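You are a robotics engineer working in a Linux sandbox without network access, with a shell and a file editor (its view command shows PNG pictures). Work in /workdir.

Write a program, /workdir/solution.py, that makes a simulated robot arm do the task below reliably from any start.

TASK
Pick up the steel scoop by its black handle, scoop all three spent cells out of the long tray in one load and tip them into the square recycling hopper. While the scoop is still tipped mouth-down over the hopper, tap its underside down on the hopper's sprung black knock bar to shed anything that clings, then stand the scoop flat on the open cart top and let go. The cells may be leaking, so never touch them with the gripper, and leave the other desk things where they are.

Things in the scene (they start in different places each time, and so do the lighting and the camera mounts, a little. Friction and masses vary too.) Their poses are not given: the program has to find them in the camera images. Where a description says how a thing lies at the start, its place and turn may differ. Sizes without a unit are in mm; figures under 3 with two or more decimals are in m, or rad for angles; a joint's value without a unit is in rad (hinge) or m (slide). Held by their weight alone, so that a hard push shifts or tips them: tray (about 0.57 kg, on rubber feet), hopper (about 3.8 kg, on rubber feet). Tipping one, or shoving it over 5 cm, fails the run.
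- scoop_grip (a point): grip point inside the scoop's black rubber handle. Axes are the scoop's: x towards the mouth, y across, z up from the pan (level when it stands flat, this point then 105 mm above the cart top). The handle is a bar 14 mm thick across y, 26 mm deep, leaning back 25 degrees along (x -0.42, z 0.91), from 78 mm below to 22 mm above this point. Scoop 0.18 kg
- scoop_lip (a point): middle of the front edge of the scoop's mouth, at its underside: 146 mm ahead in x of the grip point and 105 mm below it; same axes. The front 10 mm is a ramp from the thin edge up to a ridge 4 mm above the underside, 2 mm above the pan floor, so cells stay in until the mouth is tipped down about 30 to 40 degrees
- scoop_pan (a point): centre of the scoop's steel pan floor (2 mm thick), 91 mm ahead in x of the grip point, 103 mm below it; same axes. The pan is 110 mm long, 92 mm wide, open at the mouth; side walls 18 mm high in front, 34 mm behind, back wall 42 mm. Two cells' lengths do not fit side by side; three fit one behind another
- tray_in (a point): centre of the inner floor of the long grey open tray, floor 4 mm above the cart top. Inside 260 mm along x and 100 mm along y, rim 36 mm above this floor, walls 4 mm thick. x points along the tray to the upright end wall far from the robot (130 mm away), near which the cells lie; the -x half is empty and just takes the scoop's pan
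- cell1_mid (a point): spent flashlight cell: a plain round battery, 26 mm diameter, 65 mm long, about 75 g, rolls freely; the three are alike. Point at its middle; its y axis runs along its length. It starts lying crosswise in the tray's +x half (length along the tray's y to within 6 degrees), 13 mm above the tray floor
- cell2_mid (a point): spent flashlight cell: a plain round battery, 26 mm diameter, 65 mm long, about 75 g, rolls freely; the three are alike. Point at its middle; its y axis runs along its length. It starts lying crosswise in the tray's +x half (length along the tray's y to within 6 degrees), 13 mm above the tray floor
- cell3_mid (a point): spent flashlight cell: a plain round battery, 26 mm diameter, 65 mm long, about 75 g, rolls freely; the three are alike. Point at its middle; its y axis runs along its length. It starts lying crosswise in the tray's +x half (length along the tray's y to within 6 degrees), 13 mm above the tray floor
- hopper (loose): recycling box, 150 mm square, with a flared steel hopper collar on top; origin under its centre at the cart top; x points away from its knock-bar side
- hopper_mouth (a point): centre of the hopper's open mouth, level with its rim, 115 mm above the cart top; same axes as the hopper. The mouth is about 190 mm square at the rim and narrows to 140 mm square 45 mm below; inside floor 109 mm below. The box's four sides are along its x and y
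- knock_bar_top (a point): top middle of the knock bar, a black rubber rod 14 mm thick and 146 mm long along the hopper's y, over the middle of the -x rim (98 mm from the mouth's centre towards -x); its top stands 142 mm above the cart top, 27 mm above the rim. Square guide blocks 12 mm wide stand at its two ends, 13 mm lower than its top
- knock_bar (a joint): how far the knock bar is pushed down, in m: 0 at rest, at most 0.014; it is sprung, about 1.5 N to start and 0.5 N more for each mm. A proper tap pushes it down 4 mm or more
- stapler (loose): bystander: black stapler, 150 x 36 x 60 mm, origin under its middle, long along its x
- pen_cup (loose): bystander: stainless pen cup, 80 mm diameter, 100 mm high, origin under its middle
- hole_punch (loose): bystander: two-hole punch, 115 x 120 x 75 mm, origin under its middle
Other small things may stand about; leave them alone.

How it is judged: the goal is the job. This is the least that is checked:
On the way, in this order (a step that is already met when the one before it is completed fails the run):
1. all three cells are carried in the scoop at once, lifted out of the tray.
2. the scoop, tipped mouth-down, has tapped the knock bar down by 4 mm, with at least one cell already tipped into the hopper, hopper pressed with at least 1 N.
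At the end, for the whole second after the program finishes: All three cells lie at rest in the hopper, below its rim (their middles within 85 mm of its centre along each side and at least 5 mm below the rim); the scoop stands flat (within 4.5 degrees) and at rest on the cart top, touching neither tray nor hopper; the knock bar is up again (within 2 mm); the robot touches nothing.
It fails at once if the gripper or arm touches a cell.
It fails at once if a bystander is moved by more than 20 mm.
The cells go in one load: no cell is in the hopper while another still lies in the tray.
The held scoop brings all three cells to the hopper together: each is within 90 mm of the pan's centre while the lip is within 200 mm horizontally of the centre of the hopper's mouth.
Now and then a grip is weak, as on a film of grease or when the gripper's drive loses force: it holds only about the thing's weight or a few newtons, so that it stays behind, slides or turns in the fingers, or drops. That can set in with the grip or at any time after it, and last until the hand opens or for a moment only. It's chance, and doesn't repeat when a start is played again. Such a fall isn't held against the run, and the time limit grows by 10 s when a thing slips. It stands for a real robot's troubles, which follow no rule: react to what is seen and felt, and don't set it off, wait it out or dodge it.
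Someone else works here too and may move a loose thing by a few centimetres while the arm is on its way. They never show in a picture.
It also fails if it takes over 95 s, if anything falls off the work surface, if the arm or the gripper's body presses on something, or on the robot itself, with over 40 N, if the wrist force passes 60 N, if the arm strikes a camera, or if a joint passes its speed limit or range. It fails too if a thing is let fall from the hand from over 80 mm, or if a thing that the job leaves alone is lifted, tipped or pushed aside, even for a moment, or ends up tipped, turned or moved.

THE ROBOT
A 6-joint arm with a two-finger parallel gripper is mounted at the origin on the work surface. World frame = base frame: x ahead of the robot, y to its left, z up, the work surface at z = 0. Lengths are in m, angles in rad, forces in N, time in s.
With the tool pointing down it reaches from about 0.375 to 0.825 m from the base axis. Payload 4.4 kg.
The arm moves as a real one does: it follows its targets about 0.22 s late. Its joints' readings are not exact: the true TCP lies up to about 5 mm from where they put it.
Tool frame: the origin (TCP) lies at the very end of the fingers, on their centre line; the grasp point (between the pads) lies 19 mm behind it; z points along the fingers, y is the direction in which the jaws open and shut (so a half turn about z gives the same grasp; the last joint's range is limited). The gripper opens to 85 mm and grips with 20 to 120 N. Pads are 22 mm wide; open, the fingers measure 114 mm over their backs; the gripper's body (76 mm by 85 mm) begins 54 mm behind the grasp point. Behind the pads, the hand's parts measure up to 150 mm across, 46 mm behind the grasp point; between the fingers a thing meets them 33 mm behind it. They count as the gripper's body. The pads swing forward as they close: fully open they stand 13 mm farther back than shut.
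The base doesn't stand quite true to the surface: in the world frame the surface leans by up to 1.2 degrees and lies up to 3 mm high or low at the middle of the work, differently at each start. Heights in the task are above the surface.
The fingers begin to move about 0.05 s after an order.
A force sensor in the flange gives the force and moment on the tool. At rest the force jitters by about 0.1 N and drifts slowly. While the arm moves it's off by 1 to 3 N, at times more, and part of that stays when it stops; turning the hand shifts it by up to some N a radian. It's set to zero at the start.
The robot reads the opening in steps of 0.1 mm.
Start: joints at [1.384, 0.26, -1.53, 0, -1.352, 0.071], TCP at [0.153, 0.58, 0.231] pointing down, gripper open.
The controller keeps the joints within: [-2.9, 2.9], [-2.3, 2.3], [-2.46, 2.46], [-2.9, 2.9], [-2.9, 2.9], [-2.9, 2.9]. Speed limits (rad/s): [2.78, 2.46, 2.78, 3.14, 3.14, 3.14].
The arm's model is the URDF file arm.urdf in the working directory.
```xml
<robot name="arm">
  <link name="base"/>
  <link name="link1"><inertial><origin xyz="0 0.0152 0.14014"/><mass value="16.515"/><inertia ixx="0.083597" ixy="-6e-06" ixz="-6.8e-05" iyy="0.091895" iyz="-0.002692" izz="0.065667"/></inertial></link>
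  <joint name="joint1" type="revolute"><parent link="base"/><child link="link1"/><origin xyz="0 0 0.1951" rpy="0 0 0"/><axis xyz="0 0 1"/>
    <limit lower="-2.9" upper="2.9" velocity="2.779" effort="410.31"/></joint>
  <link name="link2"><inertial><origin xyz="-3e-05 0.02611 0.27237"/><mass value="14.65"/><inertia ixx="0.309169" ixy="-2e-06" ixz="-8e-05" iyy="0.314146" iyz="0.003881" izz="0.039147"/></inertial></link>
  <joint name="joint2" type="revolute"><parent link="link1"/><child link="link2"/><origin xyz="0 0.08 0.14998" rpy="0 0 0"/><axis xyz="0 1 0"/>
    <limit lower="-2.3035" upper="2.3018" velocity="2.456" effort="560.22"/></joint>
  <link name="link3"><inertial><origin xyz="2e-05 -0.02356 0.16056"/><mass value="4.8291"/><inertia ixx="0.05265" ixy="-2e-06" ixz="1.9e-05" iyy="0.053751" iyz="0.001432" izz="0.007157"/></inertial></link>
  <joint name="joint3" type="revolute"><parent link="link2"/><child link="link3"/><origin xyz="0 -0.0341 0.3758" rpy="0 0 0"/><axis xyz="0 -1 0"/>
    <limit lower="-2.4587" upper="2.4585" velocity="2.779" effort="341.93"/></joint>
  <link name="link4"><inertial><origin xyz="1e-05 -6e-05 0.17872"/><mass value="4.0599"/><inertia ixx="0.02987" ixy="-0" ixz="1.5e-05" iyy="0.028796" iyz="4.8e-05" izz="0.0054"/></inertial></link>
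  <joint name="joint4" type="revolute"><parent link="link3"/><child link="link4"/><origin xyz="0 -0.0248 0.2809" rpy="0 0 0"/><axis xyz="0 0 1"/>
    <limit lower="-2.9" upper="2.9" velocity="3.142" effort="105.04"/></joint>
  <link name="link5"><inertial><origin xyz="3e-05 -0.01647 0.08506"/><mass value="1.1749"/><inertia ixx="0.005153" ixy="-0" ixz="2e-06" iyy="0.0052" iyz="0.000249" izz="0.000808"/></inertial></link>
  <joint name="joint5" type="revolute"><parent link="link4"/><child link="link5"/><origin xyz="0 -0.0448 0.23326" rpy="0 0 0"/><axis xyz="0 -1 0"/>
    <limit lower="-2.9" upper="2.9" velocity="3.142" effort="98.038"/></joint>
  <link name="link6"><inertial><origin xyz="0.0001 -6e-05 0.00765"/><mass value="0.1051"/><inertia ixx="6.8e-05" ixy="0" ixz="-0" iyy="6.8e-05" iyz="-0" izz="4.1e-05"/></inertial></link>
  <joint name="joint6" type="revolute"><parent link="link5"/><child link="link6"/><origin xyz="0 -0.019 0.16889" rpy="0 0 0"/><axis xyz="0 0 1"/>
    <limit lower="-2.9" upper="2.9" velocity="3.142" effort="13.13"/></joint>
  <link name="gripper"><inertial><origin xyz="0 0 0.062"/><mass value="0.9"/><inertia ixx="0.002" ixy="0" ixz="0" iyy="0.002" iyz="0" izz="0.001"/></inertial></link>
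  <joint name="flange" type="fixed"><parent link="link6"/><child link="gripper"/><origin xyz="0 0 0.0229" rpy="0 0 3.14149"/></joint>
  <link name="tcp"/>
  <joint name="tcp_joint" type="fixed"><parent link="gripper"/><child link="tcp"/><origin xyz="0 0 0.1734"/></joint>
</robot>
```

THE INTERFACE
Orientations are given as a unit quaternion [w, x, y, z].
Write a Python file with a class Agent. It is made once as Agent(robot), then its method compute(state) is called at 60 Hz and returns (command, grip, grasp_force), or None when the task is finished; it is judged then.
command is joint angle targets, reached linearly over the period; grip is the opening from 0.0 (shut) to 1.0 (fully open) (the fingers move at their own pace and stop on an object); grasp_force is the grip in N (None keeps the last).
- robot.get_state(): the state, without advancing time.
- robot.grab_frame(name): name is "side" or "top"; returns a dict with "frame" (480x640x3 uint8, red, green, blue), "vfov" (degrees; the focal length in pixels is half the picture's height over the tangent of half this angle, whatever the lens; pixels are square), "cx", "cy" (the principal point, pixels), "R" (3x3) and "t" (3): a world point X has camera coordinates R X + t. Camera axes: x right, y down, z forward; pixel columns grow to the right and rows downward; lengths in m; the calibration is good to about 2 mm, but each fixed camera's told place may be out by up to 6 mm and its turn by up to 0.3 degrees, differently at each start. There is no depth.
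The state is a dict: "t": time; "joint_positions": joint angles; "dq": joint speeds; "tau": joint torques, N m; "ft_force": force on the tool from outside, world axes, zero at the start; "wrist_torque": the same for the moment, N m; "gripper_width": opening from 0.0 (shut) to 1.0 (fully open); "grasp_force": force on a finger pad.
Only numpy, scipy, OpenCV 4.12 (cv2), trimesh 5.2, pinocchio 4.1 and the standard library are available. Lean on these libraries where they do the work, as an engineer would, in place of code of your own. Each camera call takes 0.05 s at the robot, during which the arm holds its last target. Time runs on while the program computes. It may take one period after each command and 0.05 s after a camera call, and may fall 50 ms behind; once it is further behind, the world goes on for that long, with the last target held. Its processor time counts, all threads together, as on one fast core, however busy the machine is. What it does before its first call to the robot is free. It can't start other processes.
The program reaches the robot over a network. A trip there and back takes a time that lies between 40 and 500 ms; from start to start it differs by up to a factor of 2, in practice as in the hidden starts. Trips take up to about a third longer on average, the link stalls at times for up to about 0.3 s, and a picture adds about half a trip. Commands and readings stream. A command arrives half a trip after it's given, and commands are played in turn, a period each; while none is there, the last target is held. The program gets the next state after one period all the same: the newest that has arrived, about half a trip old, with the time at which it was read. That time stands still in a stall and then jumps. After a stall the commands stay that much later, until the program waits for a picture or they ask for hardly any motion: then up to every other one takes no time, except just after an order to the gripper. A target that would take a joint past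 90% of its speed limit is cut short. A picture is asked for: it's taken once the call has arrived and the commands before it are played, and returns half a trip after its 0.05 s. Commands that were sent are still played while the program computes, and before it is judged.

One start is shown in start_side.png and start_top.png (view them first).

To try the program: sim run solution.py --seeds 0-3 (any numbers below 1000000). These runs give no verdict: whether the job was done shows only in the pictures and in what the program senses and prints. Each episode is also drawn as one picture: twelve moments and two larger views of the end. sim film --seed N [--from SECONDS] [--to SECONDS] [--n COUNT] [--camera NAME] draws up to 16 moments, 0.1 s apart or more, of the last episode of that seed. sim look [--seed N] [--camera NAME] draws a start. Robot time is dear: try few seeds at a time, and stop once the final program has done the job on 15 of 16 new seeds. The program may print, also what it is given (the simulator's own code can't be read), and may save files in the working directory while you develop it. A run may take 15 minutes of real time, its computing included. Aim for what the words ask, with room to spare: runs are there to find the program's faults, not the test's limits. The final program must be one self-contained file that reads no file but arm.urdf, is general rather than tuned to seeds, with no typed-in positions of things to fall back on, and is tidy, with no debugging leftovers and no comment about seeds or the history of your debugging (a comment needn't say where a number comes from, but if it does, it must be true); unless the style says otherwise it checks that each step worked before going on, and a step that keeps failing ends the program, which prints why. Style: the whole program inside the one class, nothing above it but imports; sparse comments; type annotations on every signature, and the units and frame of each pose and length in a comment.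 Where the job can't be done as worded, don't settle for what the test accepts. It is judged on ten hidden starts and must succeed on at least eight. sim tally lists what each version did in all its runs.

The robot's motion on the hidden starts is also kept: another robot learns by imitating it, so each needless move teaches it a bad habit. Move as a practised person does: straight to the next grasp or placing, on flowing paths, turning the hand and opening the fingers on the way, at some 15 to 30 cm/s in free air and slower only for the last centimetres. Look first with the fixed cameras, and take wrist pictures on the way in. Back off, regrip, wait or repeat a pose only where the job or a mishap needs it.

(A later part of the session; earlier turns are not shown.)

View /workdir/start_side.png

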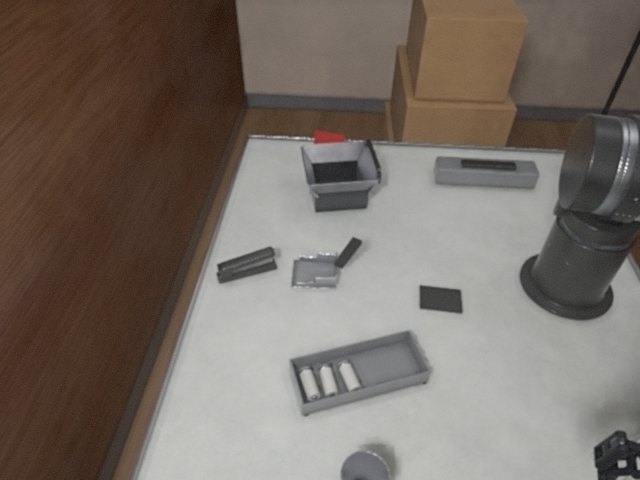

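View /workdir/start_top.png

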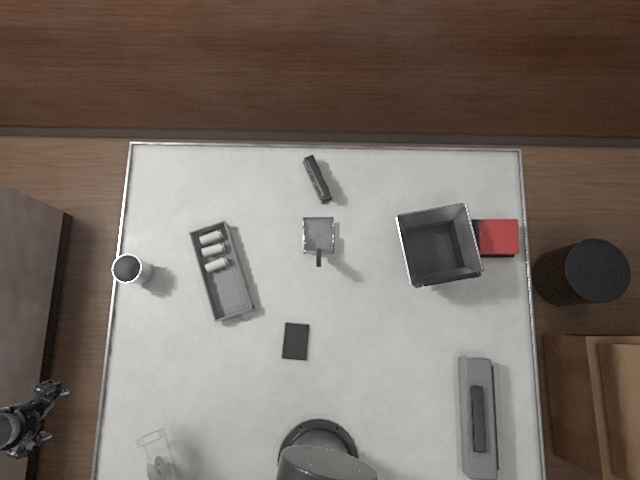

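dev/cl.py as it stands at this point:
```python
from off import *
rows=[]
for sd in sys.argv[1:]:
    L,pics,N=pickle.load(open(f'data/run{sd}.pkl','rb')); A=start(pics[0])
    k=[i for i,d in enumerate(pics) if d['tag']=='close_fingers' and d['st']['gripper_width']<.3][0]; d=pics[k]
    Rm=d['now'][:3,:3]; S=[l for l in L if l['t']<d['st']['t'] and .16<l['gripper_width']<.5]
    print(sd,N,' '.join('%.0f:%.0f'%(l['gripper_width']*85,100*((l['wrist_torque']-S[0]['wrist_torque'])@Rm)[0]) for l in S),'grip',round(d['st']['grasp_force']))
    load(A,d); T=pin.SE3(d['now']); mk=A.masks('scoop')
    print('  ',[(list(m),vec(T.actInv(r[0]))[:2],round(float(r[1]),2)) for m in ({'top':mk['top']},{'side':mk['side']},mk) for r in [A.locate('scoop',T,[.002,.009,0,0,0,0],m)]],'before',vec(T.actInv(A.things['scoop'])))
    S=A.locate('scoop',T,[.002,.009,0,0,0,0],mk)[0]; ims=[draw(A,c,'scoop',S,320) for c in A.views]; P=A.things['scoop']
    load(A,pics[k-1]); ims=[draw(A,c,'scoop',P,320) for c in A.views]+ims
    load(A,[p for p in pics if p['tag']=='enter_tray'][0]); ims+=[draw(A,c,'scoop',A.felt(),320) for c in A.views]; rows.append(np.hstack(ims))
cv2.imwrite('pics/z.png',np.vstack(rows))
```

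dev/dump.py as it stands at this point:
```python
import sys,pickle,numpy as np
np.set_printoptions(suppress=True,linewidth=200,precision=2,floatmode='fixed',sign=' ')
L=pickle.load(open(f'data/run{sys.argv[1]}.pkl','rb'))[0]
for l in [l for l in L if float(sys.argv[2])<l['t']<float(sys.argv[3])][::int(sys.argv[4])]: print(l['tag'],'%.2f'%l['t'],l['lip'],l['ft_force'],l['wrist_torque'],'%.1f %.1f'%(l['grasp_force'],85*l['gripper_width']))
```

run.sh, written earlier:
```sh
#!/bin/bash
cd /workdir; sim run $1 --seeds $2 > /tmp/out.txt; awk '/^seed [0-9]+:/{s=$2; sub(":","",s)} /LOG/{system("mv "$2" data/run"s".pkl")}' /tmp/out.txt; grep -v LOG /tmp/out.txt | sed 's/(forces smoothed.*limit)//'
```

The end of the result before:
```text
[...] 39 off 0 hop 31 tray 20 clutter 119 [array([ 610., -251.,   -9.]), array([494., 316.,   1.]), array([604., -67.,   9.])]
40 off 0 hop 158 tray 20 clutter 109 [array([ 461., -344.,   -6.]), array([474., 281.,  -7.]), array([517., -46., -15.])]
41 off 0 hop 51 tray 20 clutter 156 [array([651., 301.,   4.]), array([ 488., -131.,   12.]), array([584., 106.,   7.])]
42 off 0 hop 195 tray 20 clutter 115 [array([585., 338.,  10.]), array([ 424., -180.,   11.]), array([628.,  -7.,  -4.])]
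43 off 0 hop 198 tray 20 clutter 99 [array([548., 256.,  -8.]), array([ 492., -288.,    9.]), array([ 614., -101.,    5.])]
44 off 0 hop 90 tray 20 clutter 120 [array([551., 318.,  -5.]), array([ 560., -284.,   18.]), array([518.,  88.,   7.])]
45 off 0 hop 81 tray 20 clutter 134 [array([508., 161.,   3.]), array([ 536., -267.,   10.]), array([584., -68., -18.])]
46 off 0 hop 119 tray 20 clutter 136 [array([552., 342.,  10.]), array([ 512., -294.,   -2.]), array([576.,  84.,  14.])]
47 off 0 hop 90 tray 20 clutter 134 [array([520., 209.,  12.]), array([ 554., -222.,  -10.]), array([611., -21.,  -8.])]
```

```bash
cd /workdir; grep -c lifted_off solution.py; dev/run.sh dev/inj_d.py 13; dev/run.sh dev/inj_f.py 23; dev/run.sh dev/w.py 36-39
```

```text
2
seed 13: ran (35.2 s, 0.92 s of it while the program computed)
  peaks : {'wrist_N': 10.94, 'joint_speed': 0.49}; upsets: ['scoop was moved 32 mm at 3.7 s']
  printed:
      turn 0.1 [-5.   0.   9.7] shift [ 2.1 -1.2 -0.1] lean -15.0
      wall at [128.2   0.7  -2. ]
      tap peak 8.0 at 26.5 sag -0.171
    24.1 s: the scoop's load does not feel right; recovering.
      turn -6.1 [14.  -0.  11.2] shift [ 2.1 -1.2 -0.1] lean -15.0
    The cells are tipped in, the bar is tapped and the scoop stands on the cart.
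       {'sag00': 0.002, 'sag10': 0.041, 'sag01': 0.065}
seed 13 drawn, picture: /workdir/pics/film_76_13.png
1 run
seed 23: ran (46.01 s, 0.85 s of it while the program computed)
  peaks : {'wrist_N': 14.91, 'joint_speed': 0.45}; upsets: ['scoop was moved 27 mm at 3.3 s']
  printed:
    7.3 s: the grip on the handle gave way; recovering.
      turn 0.8 [ 4.9 -0.  -4.7] shift [1.2 0.3 0.1] lean -15.0
    18.6 s: the scoop touched the tray's rim; shifting.
      wall at [125.8   0.5   2.6]
      tap peak 6.6 at -5.1 sag -0.042
    35.4 s: the scoop's load does not feel right; recovering.
      turn 6.1 [-7.3  0.  -6.4] shift [1.2 0.3 0.1] lean -15.0
    The cells are tipped in, the bar is tapped and the scoop stands on the cart.
       {'sag00': 0.006, 'sag10': 0.032, 'sag01': 0.047}
seed 23 drawn, picture: /workdir/pics/film_77_23.png
1 run
seed 36: ran (32.87 s, 0.8 s of it while the program computed)
  peaks : {'wrist_N': 10.47, 'joint_speed': 0.48}
  printed:
    6.6 s: the grip is weak; gripping again.
      turn 0.4 [ 4.   0.  -0.3] shift [0.5 2.5 0. ] lean -5.0
    11.7 s: the scoop touched the tray's rim; shifting.
      wall at [125.1   0.   -5.1]
      tap peak 6.4 at -15.1 sag -0.052
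    The cells are tipped in, the bar is tapped and the scoop stands on the cart.
       {'sag00': 0.006, 'sag10': 0.025, 'sag01': 0.006}
seed 37: ran (30.52 s, 0.88 s of it while the program computed)
  peaks : {'wrist_N': 12.34, 'joint_speed': 0.44}
  printed:
      turn 1.6 [ 0.1 -0.   6.5] shift [ 0.7 -1.7  0. ] lean -5.0
      wall at [134.2  -0.3  -2.9]
      tap peak 6.3 at -0.9 sag -0.064
    The cells are tipped in, the bar is tapped and the scoop stands on the cart.
       {'sag00': 0.003, 'sag10': 0.039, 'sag01': 0.003}
seed 38: ran (31.21 s, 0.83 s of it while the program computed)
  peaks : {'wrist_N': 9.69, 'joint_speed': 0.41}; upsets: ['scoop was moved 34 mm at 3.7 s']
  printed:
      turn -1.2 [ 1.  -0.   3.6] shift [-3.3 -6.8  0. ] lean -10.0
      wall at [127.6  -0.7   0.9]
      tap peak 6.2 at -7.6 sag 0.033
    The cells are tipped in, the bar is tapped and the scoop stands on the cart.
       {'sag00': 0.055, 'sag10': 0.074, 'sag01': 0.05}
seed 39: ran (30.62 s, 0.86 s of it while the program computed)
  peaks : {'wrist_N': 13.48, 'joint_speed': 0.47}
  printed:
      turn 1.2 [-3.9  0.   2.5] shift [ 1.4 -6.  -0.1] lean -15.0
      wall at [126.3   1.6  -1.2]
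      tap peak 6.5 at -3.5 sag -0.056
    The cells are tipped in, the bar is tapped and the scoop stands on the cart.
       {'sag00': 0.005, 'sag10': 0.055, 'sag01': 0.006}
seed 36 drawn, picture: /workdir/pics/film_81_36.png
seed 37 drawn, picture: /workdir/pics/film_81_37.png
seed 38 drawn, picture: /workdir/pics/film_81_38.png
seed 39 drawn, picture: /workdir/pics/film_81_39.png
4 run
```

View /workdir/pics/film_81_36.png

View /workdir/pics/film_76_13.png

```bash
cd /workdir; python3 dev/cl.py 23 36 38 39 | cut -c1-400; python3 dev/dump.py 23 6.3 8.2 3; echo; python3 dev/dump.py 36 11 14.5 6
```

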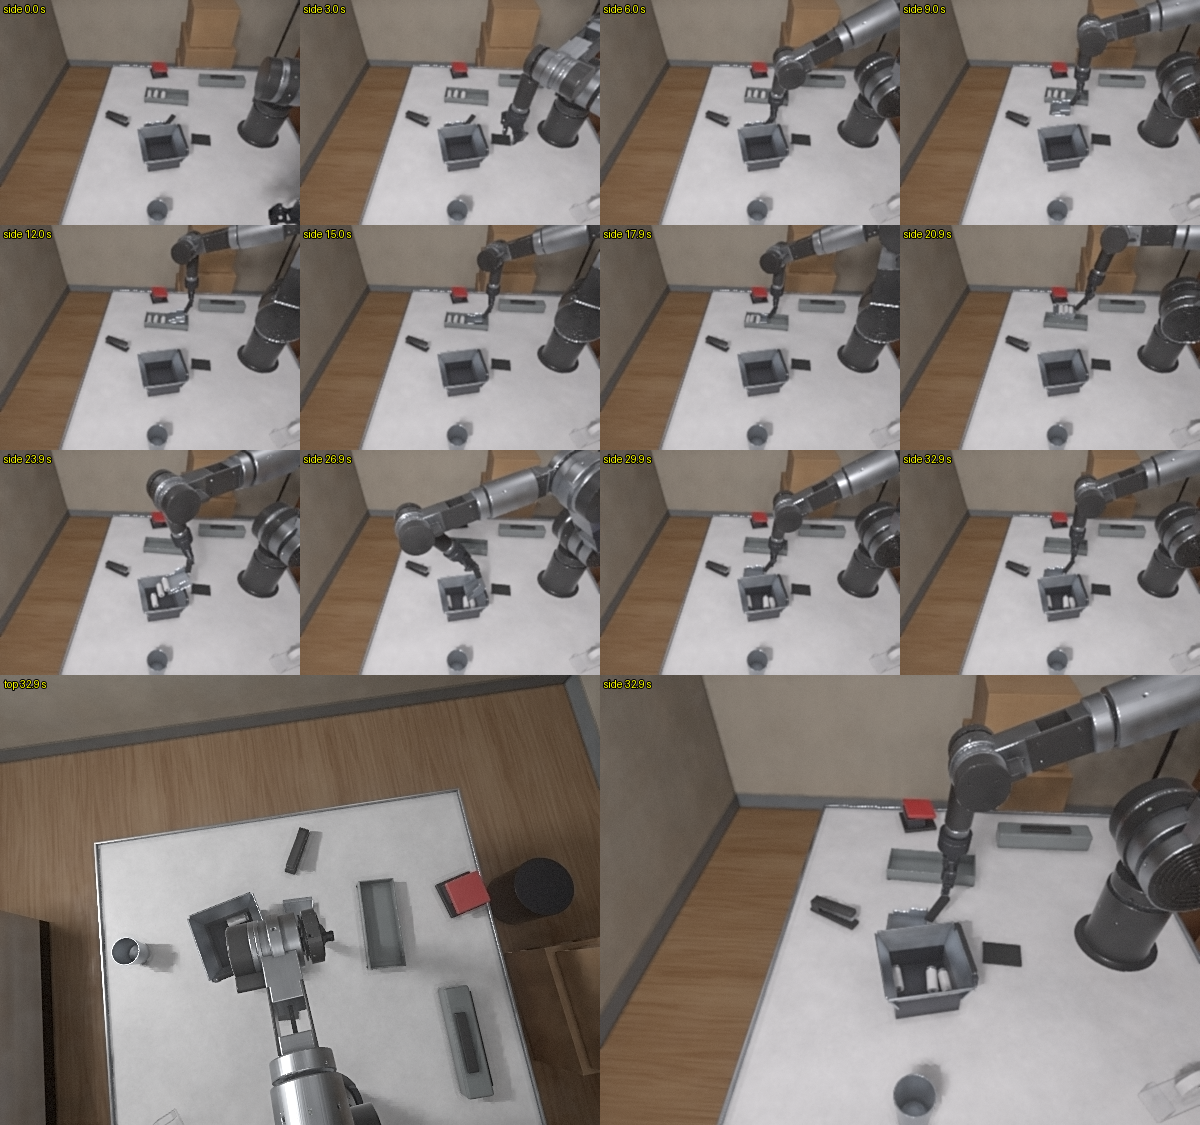

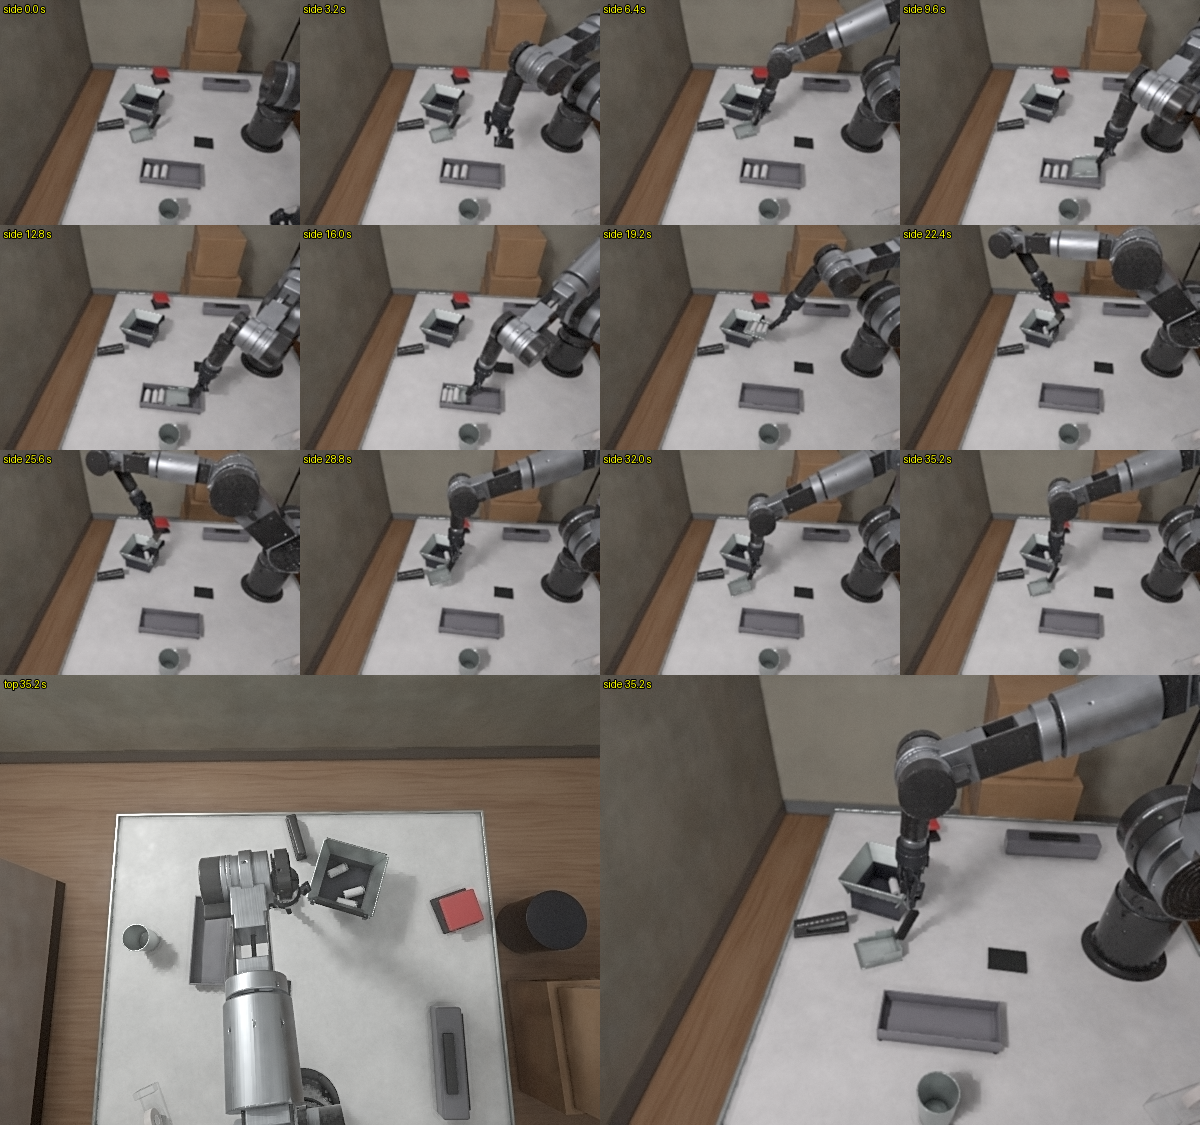

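```text
23 {'sag00': 0.006, 'sag10': 0.032, 'sag01': 0.047} 40:0 38:-0 35:-1 33:-1 32:-2 29:0 27:-0 26:-1 25:0 24:0 23:-0 22:0 21:-0 20:-0 19:-0 18:1 17:-1 16:-2 15:5 14:0 grip 78
   [(['top'], array([-0.5, -8. ]), 0.7), (['side'], array([-0.5, -0. ]), 0.54), (['top', 'side'], array([-0.9, -6.8]), 0.57)] before [-1.1  0.4 -1.5  0.1  0.1 -0. ]
36 {'sag00': 0.006, 'sag10': 0.025, 'sag01': 0.006} 40:0 38:0 35:1 33:0 30:-1 28:-0 27:0 26:0 25:-0 24:-0 23:0 22:1 21:1 20:1 19:2 18:-1 17:1 16:-1 15:7 14:31 14:-8 grip 8
   [(['top'], array([ 2.5, -1.7]), 0.59), (['side'], array([2.6, 6.8]), 0.57), (['top', 'side'], array([2.3, 3.9]), 0.52)] before [ 0.1 -0.1  0.2 -0.  -0.  -0. ]
38 {'sag00': 0.055, 'sag10': 0.074, 'sag01': 0.05} 40:0 38:1 35:-1 33:0 30:-2 28:-1 27:-0 26:-1 25:8 24:0 23:0 22:-1 21:0 20:1 19:1 18:0 17:9 16:8 15:18 14:40 14:40 grip 78
   [(['top'], array([ 2.5, -7.5]), 0.75), (['side'], array([-0.1, -6. ]), 0.66), (['top', 'side'], array([ 1.4, -6.6]), 0.7)] before [-0.5 -0.5 -0.7 -0.1  0.1 -0. ]
39 {'sag00': 0.005, 'sag10': 0.055, 'sag01': 0.006} 42:0 39:0 37:1 34:-1 32:-1 29:-0 27:-1 26:-1 25:-1 24:1 23:-1 22:1 21:1 20:4 19:5 18:7 17:9 16:8 15:4 15:67 14:44 grip 78
   [(['top'], array([ 2.8, -6.7]), 0.57), (['side'], array([ 0.2, -5.2]), 0.73), (['top', 'side'], array([ 0.9, -5.7]), 0.74)] before [-0.5  0.1 -0.8  0.   0.1 -0. ]
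enter170 6.57 [ 88.51 422.84  -3.90] [-1.98 -6.18  9.20] [-0.03 -0.24  0.11] 77.7 12.9
enter170 6.61 [ 88.54 422.85  -3.86] [-2.03 -6.40  9.09] [-0.06 -0.24  0.10] 77.7 12.9
enter170 6.67 [ 88.53 422.83  -3.88] [-2.19 -6.30  9.08] [-0.05 -0.25  0.10] 77.7 12.9
enter170 6.71 [ 88.56 422.84  -3.85] [-2.21 -6.41  9.28] [-0.05 -0.23  0.09] 77.7 12.9
enter170 6.77 [ 88.55 422.82  -3.86] [-1.92 -6.40  9.18] [-0.04 -0.24  0.10] 77.7 12.9
enter170 6.82 [ 88.63 422.85  -3.82] [-4.05 -6.15 10.19] [ 0.02  0.04  0.16] 77.8 12.9
enter170 6.87 [ 88.99 422.91  -3.68] [-2.06 -5.78  4.82] [-0.05  0.10  0.15] 77.7 12.9
enter170 6.92 [ 88.99 422.93  -3.67] [-2.23 -5.73  4.73] [-0.04  0.08  0.13] 77.7 12.9
enter170 6.97 [ 88.98 422.91  -3.64] [-0.94 -5.98  0.83] [-0.14  0.11  0.12] 77.8 12.9
enter170 7.02 [ 89.45 423.06  -2.74] [-1.04 -6.07 -1.16] [-0.13  0.36  0.13] 77.8 12.9
enter170 7.06 [ 88.72 423.03  -1.73] [ 0.31 -5.86 -1.39] [-0.13  0.26  0.09] 77.8 12.9
enter170 7.06 [ 88.72 423.03  -1.73] [ 0.31 -5.86 -1.39] [-0.13  0.26  0.09] 77.8 12.9
enter170 7.06 [ 88.72 423.03  -1.73] [ 0.31 -5.86 -1.39] [-0.13  0.26  0.09] 77.8 12.9
enter170 7.06 [ 88.72 423.03  -1.73] [ 0.31 -5.86 -1.39] [-0.13  0.26  0.09] 77.8 12.9
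enter170 7.06 [ 88.72 423.03  -1.73] [ 0.31 -5.86 -1.39] [-0.13  0.26  0.09] 77.8 12.9
recov322 7.32 [  87.01  423.22   27.05] [-2.87 -8.62 -2.37] [-0.90  1.51  0.07] 79.1 12.9
recov322 7.37 [  90.16  423.93   34.34] [-0.69 -5.97 -0.11] [-0.10  0.32  0.12] 77.8 12.9
recov322 7.42 [  91.82  424.24   38.79] [ 0.17 -5.96 -0.51] [-0.11  0.22  0.11] 77.8 12.9
recov322 7.47 [  90.55  423.69   40.23] [-0.11 -5.97 -0.98] [-0.12  0.28  0.11] 77.8 12.9
recov322 7.52 [  87.50  422.64   40.69] [-0.37 -6.26 -1.48] [-0.12  0.35  0.11] 77.8 12.9
recov322 7.56 [  84.96  421.74   42.00] [-1.11 -6.11 -2.47] [-0.15  0.38  0.13] 77.8 12.9
recov322 7.62 [  82.55  420.79   46.58] [-0.03 -5.72 -1.48] [-0.13  0.37  0.11] 77.8 12.9
recov322 7.67 [  81.52  420.12   52.84] [-0.63 -5.66 -0.74] [-0.08  0.39  0.14] 77.8 12.9
recov322 7.72 [  81.69  419.20   60.39] [-0.86 -5.33 -0.91] [-0.09  0.35  0.12] 77.8 12.9
recov322 7.77 [  82.92  417.86   67.99] [-1.35 -6.02 -1.10] [-0.11  0.31  0.14] 77.8 12.9
recov322 7.82 [  84.40  416.32   74.31] [-0.92 -6.51 -0.45] [-0.11  0.30  0.11] 77.8 12.9
recov322 7.87 [  85.48  414.86   78.48] [-1.69 -6.48  0.04] [-0.10  0.29  0.13] 77.8 12.9
recov322 7.92 [  85.87  413.59   80.14] [-1.34 -6.29  0.11] [-0.10  0.29  0.12] 77.8 12.9
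recov322 7.97 [  85.82  412.62   79.96] [-1.23 -6.00 -0.48] [-0.13  0.31  0.13] 77.8 12.9
recov322 8.02 [  85.72  412.05   79.04] [-1.19 -6.21 -0.21] [-0.09  0.32  0.12] 77.8 12.9
recov322 8.07 [  85.47  411.56   77.34] [-0.85 -6.55 -0.67] [-0.10  0.32  0.12] 77.8 12.9
recov322 8.12 [  84.99  411.00   74.89] [-0.76 -6.36 -0.37] [-0.09  0.31  0.11] 77.8 12.9
recov322 8.17 [  84.38  410.41   72.06] [-0.98 -6.19 -0.44] [-0.09  0.32  0.13] 77.8 12.9

enter177 11.01 [-5.40 -0.20 52.73] [-4.74  1.77 -0.91] [-0.00  0.02  0.01] 77.9 12.9
enter177 11.11 [-5.90  0.07 48.20] [-4.57  2.16 -0.63] [-0.01  0.03  0.02] 77.9 12.9
enter177 11.21 [-6.39  0.32 43.68] [-4.95  2.44 -1.04] [ 0.01  0.01  0.02] 77.9 12.9
enter177 11.31 [-6.59  0.42 40.27] [-4.41  2.12 -1.37] [ 0.00  0.02  0.03] 77.9 12.9
enter177 11.41 [-6.41  0.33 38.11] [-4.49  1.92 -1.36] [-0.00  0.01  0.02] 77.9 12.9
enter177 11.51 [-6.01  0.19 36.63] [-3.89  1.24 -1.61] [-0.00  0.01  0.01] 77.9 12.9
enter177 11.61 [-5.79  0.03 35.12] [-3.85  2.21 -1.40] [-0.01  0.02  0.02] 77.9 12.9
enter190 11.71 [-5.71 -4.09 33.47] [-4.54  2.29  3.79] [-0.13 -0.26  0.02] 78.5 12.9
enter190 11.81 [-5.50 -4.32 31.97] [-6.12  3.03 10.15] [-0.24 -0.58  0.04] 79.3 12.9
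enter190 11.90 [-5.66 -4.21 30.94] [-4.35  2.29  2.89] [-0.26 -0.39 -0.01] 78.4 12.9
enter191 11.95 [-5.72 -4.19 30.90] [-3.98  2.00  3.99] [-0.32 -0.51 -0.01] 78.5 12.9
enter191 12.11 [-12.86  -1.27  32.50] [-4.67  2.53 -3.26] [ 0.03  0.09  0.02] 77.8 12.9
enter191 12.21 [-10.10  -2.61  40.48] [-4.96  2.33 -1.64] [-0.01  0.01  0.02] 77.8 12.9
enter177 12.31 [-6.13 -4.43 47.88] [-4.95  1.51 -1.63] [-0.02 -0.00  0.02] 77.9 12.9
enter177 12.41 [-5.14 -4.87 50.50] [-4.67  1.60 -1.20] [-0.01  0.01  0.02] 77.9 12.9
enter177 12.51 [-5.63 -4.65 50.48] [-4.63  1.89 -1.91] [ 0.00  0.03  0.02] 77.9 12.9
enter177 12.60 [-6.05 -4.49 50.38] [-4.75  1.79 -1.86] [-0.01  0.01  0.02] 77.9 12.9
enter177 12.71 [-6.90 -4.14 50.22] [-4.54  1.76 -1.28] [ 0.01  0.03  0.03] 77.9 12.9
enter177 12.81 [-7.09 -4.12 50.16] [-4.38  1.82 -1.27] [ 0.01  0.03  0.03] 77.9 12.9
enter177 12.91 [-6.76 -3.81 50.19] [-4.53  2.06 -1.09] [-0.01  0.01  0.02] 77.9 12.9
enter177 13.01 [-4.02 -3.60 50.08] [-3.64  2.41 -1.01] [-0.01 -0.02  0.01] 77.9 12.9
enter177 13.11 [-3.35 -2.71 47.47] [-4.14  2.32 -1.27] [ 0.02  0.02  0.02] 77.9 12.9
enter177 13.21 [-4.61 -1.59 43.62] [-4.30  1.65 -1.78] [ 0.02  0.03  0.02] 77.9 12.9
enter177 13.31 [-5.49 -0.96 39.82] [-3.85  1.70 -1.64] [ 0.01  0.03  0.01] 77.9 12.9
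enter177 13.41 [-5.90 -0.67 36.40] [-3.90  1.82 -1.54] [ 0.01  0.03  0.01] 77.9 12.9
enter177 13.51 [-6.17 -0.49 33.62] [-4.16  1.59 -1.54] [ 0.01  0.02  0.03] 77.9 12.9
enter177 13.61 [-6.35 -0.37 31.53] [-4.64  1.79 -1.46] [-0.00  0.03  0.03] 77.9 12.9
enter177 13.70 [-6.07 -0.44 30.12] [-4.41  1.23 -1.34] [-0.01  0.01  0.02] 77.9 12.9
enter177 13.81 [-4.99  0.50 27.05] [-4.49  1.51 -1.41] [-0.01  0.02  0.01] 77.9 12.9
enter177 13.91 [-4.53  2.78 22.31] [-4.77  1.91 -1.75] [ 0.01  0.02  0.02] 77.9 12.9
enter177 14.01 [-4.19  3.22 19.00] [-4.60  2.27 -1.13] [ 0.00  0.06  0.02] 77.9 12.9
enter177 14.11 [-2.56  2.01 18.30] [-3.42  1.94 -1.05] [ 0.00  0.08  0.00] 77.9 12.9
enter177 14.21 [-0.05  0.66 18.43] [-4.02  1.57 -1.37] [-0.01  0.08  0.02] 77.9 12.9
enter177 14.31 [ 2.17 -0.11 17.42] [-4.18  1.76 -1.22] [-0.01  0.11  0.02] 77.9 12.9
scoop219 14.41 [ 3.01 -0.12 14.99] [-4.38  1.80 -1.70] [ 0.01  0.14  0.02] 77.9 12.9
```

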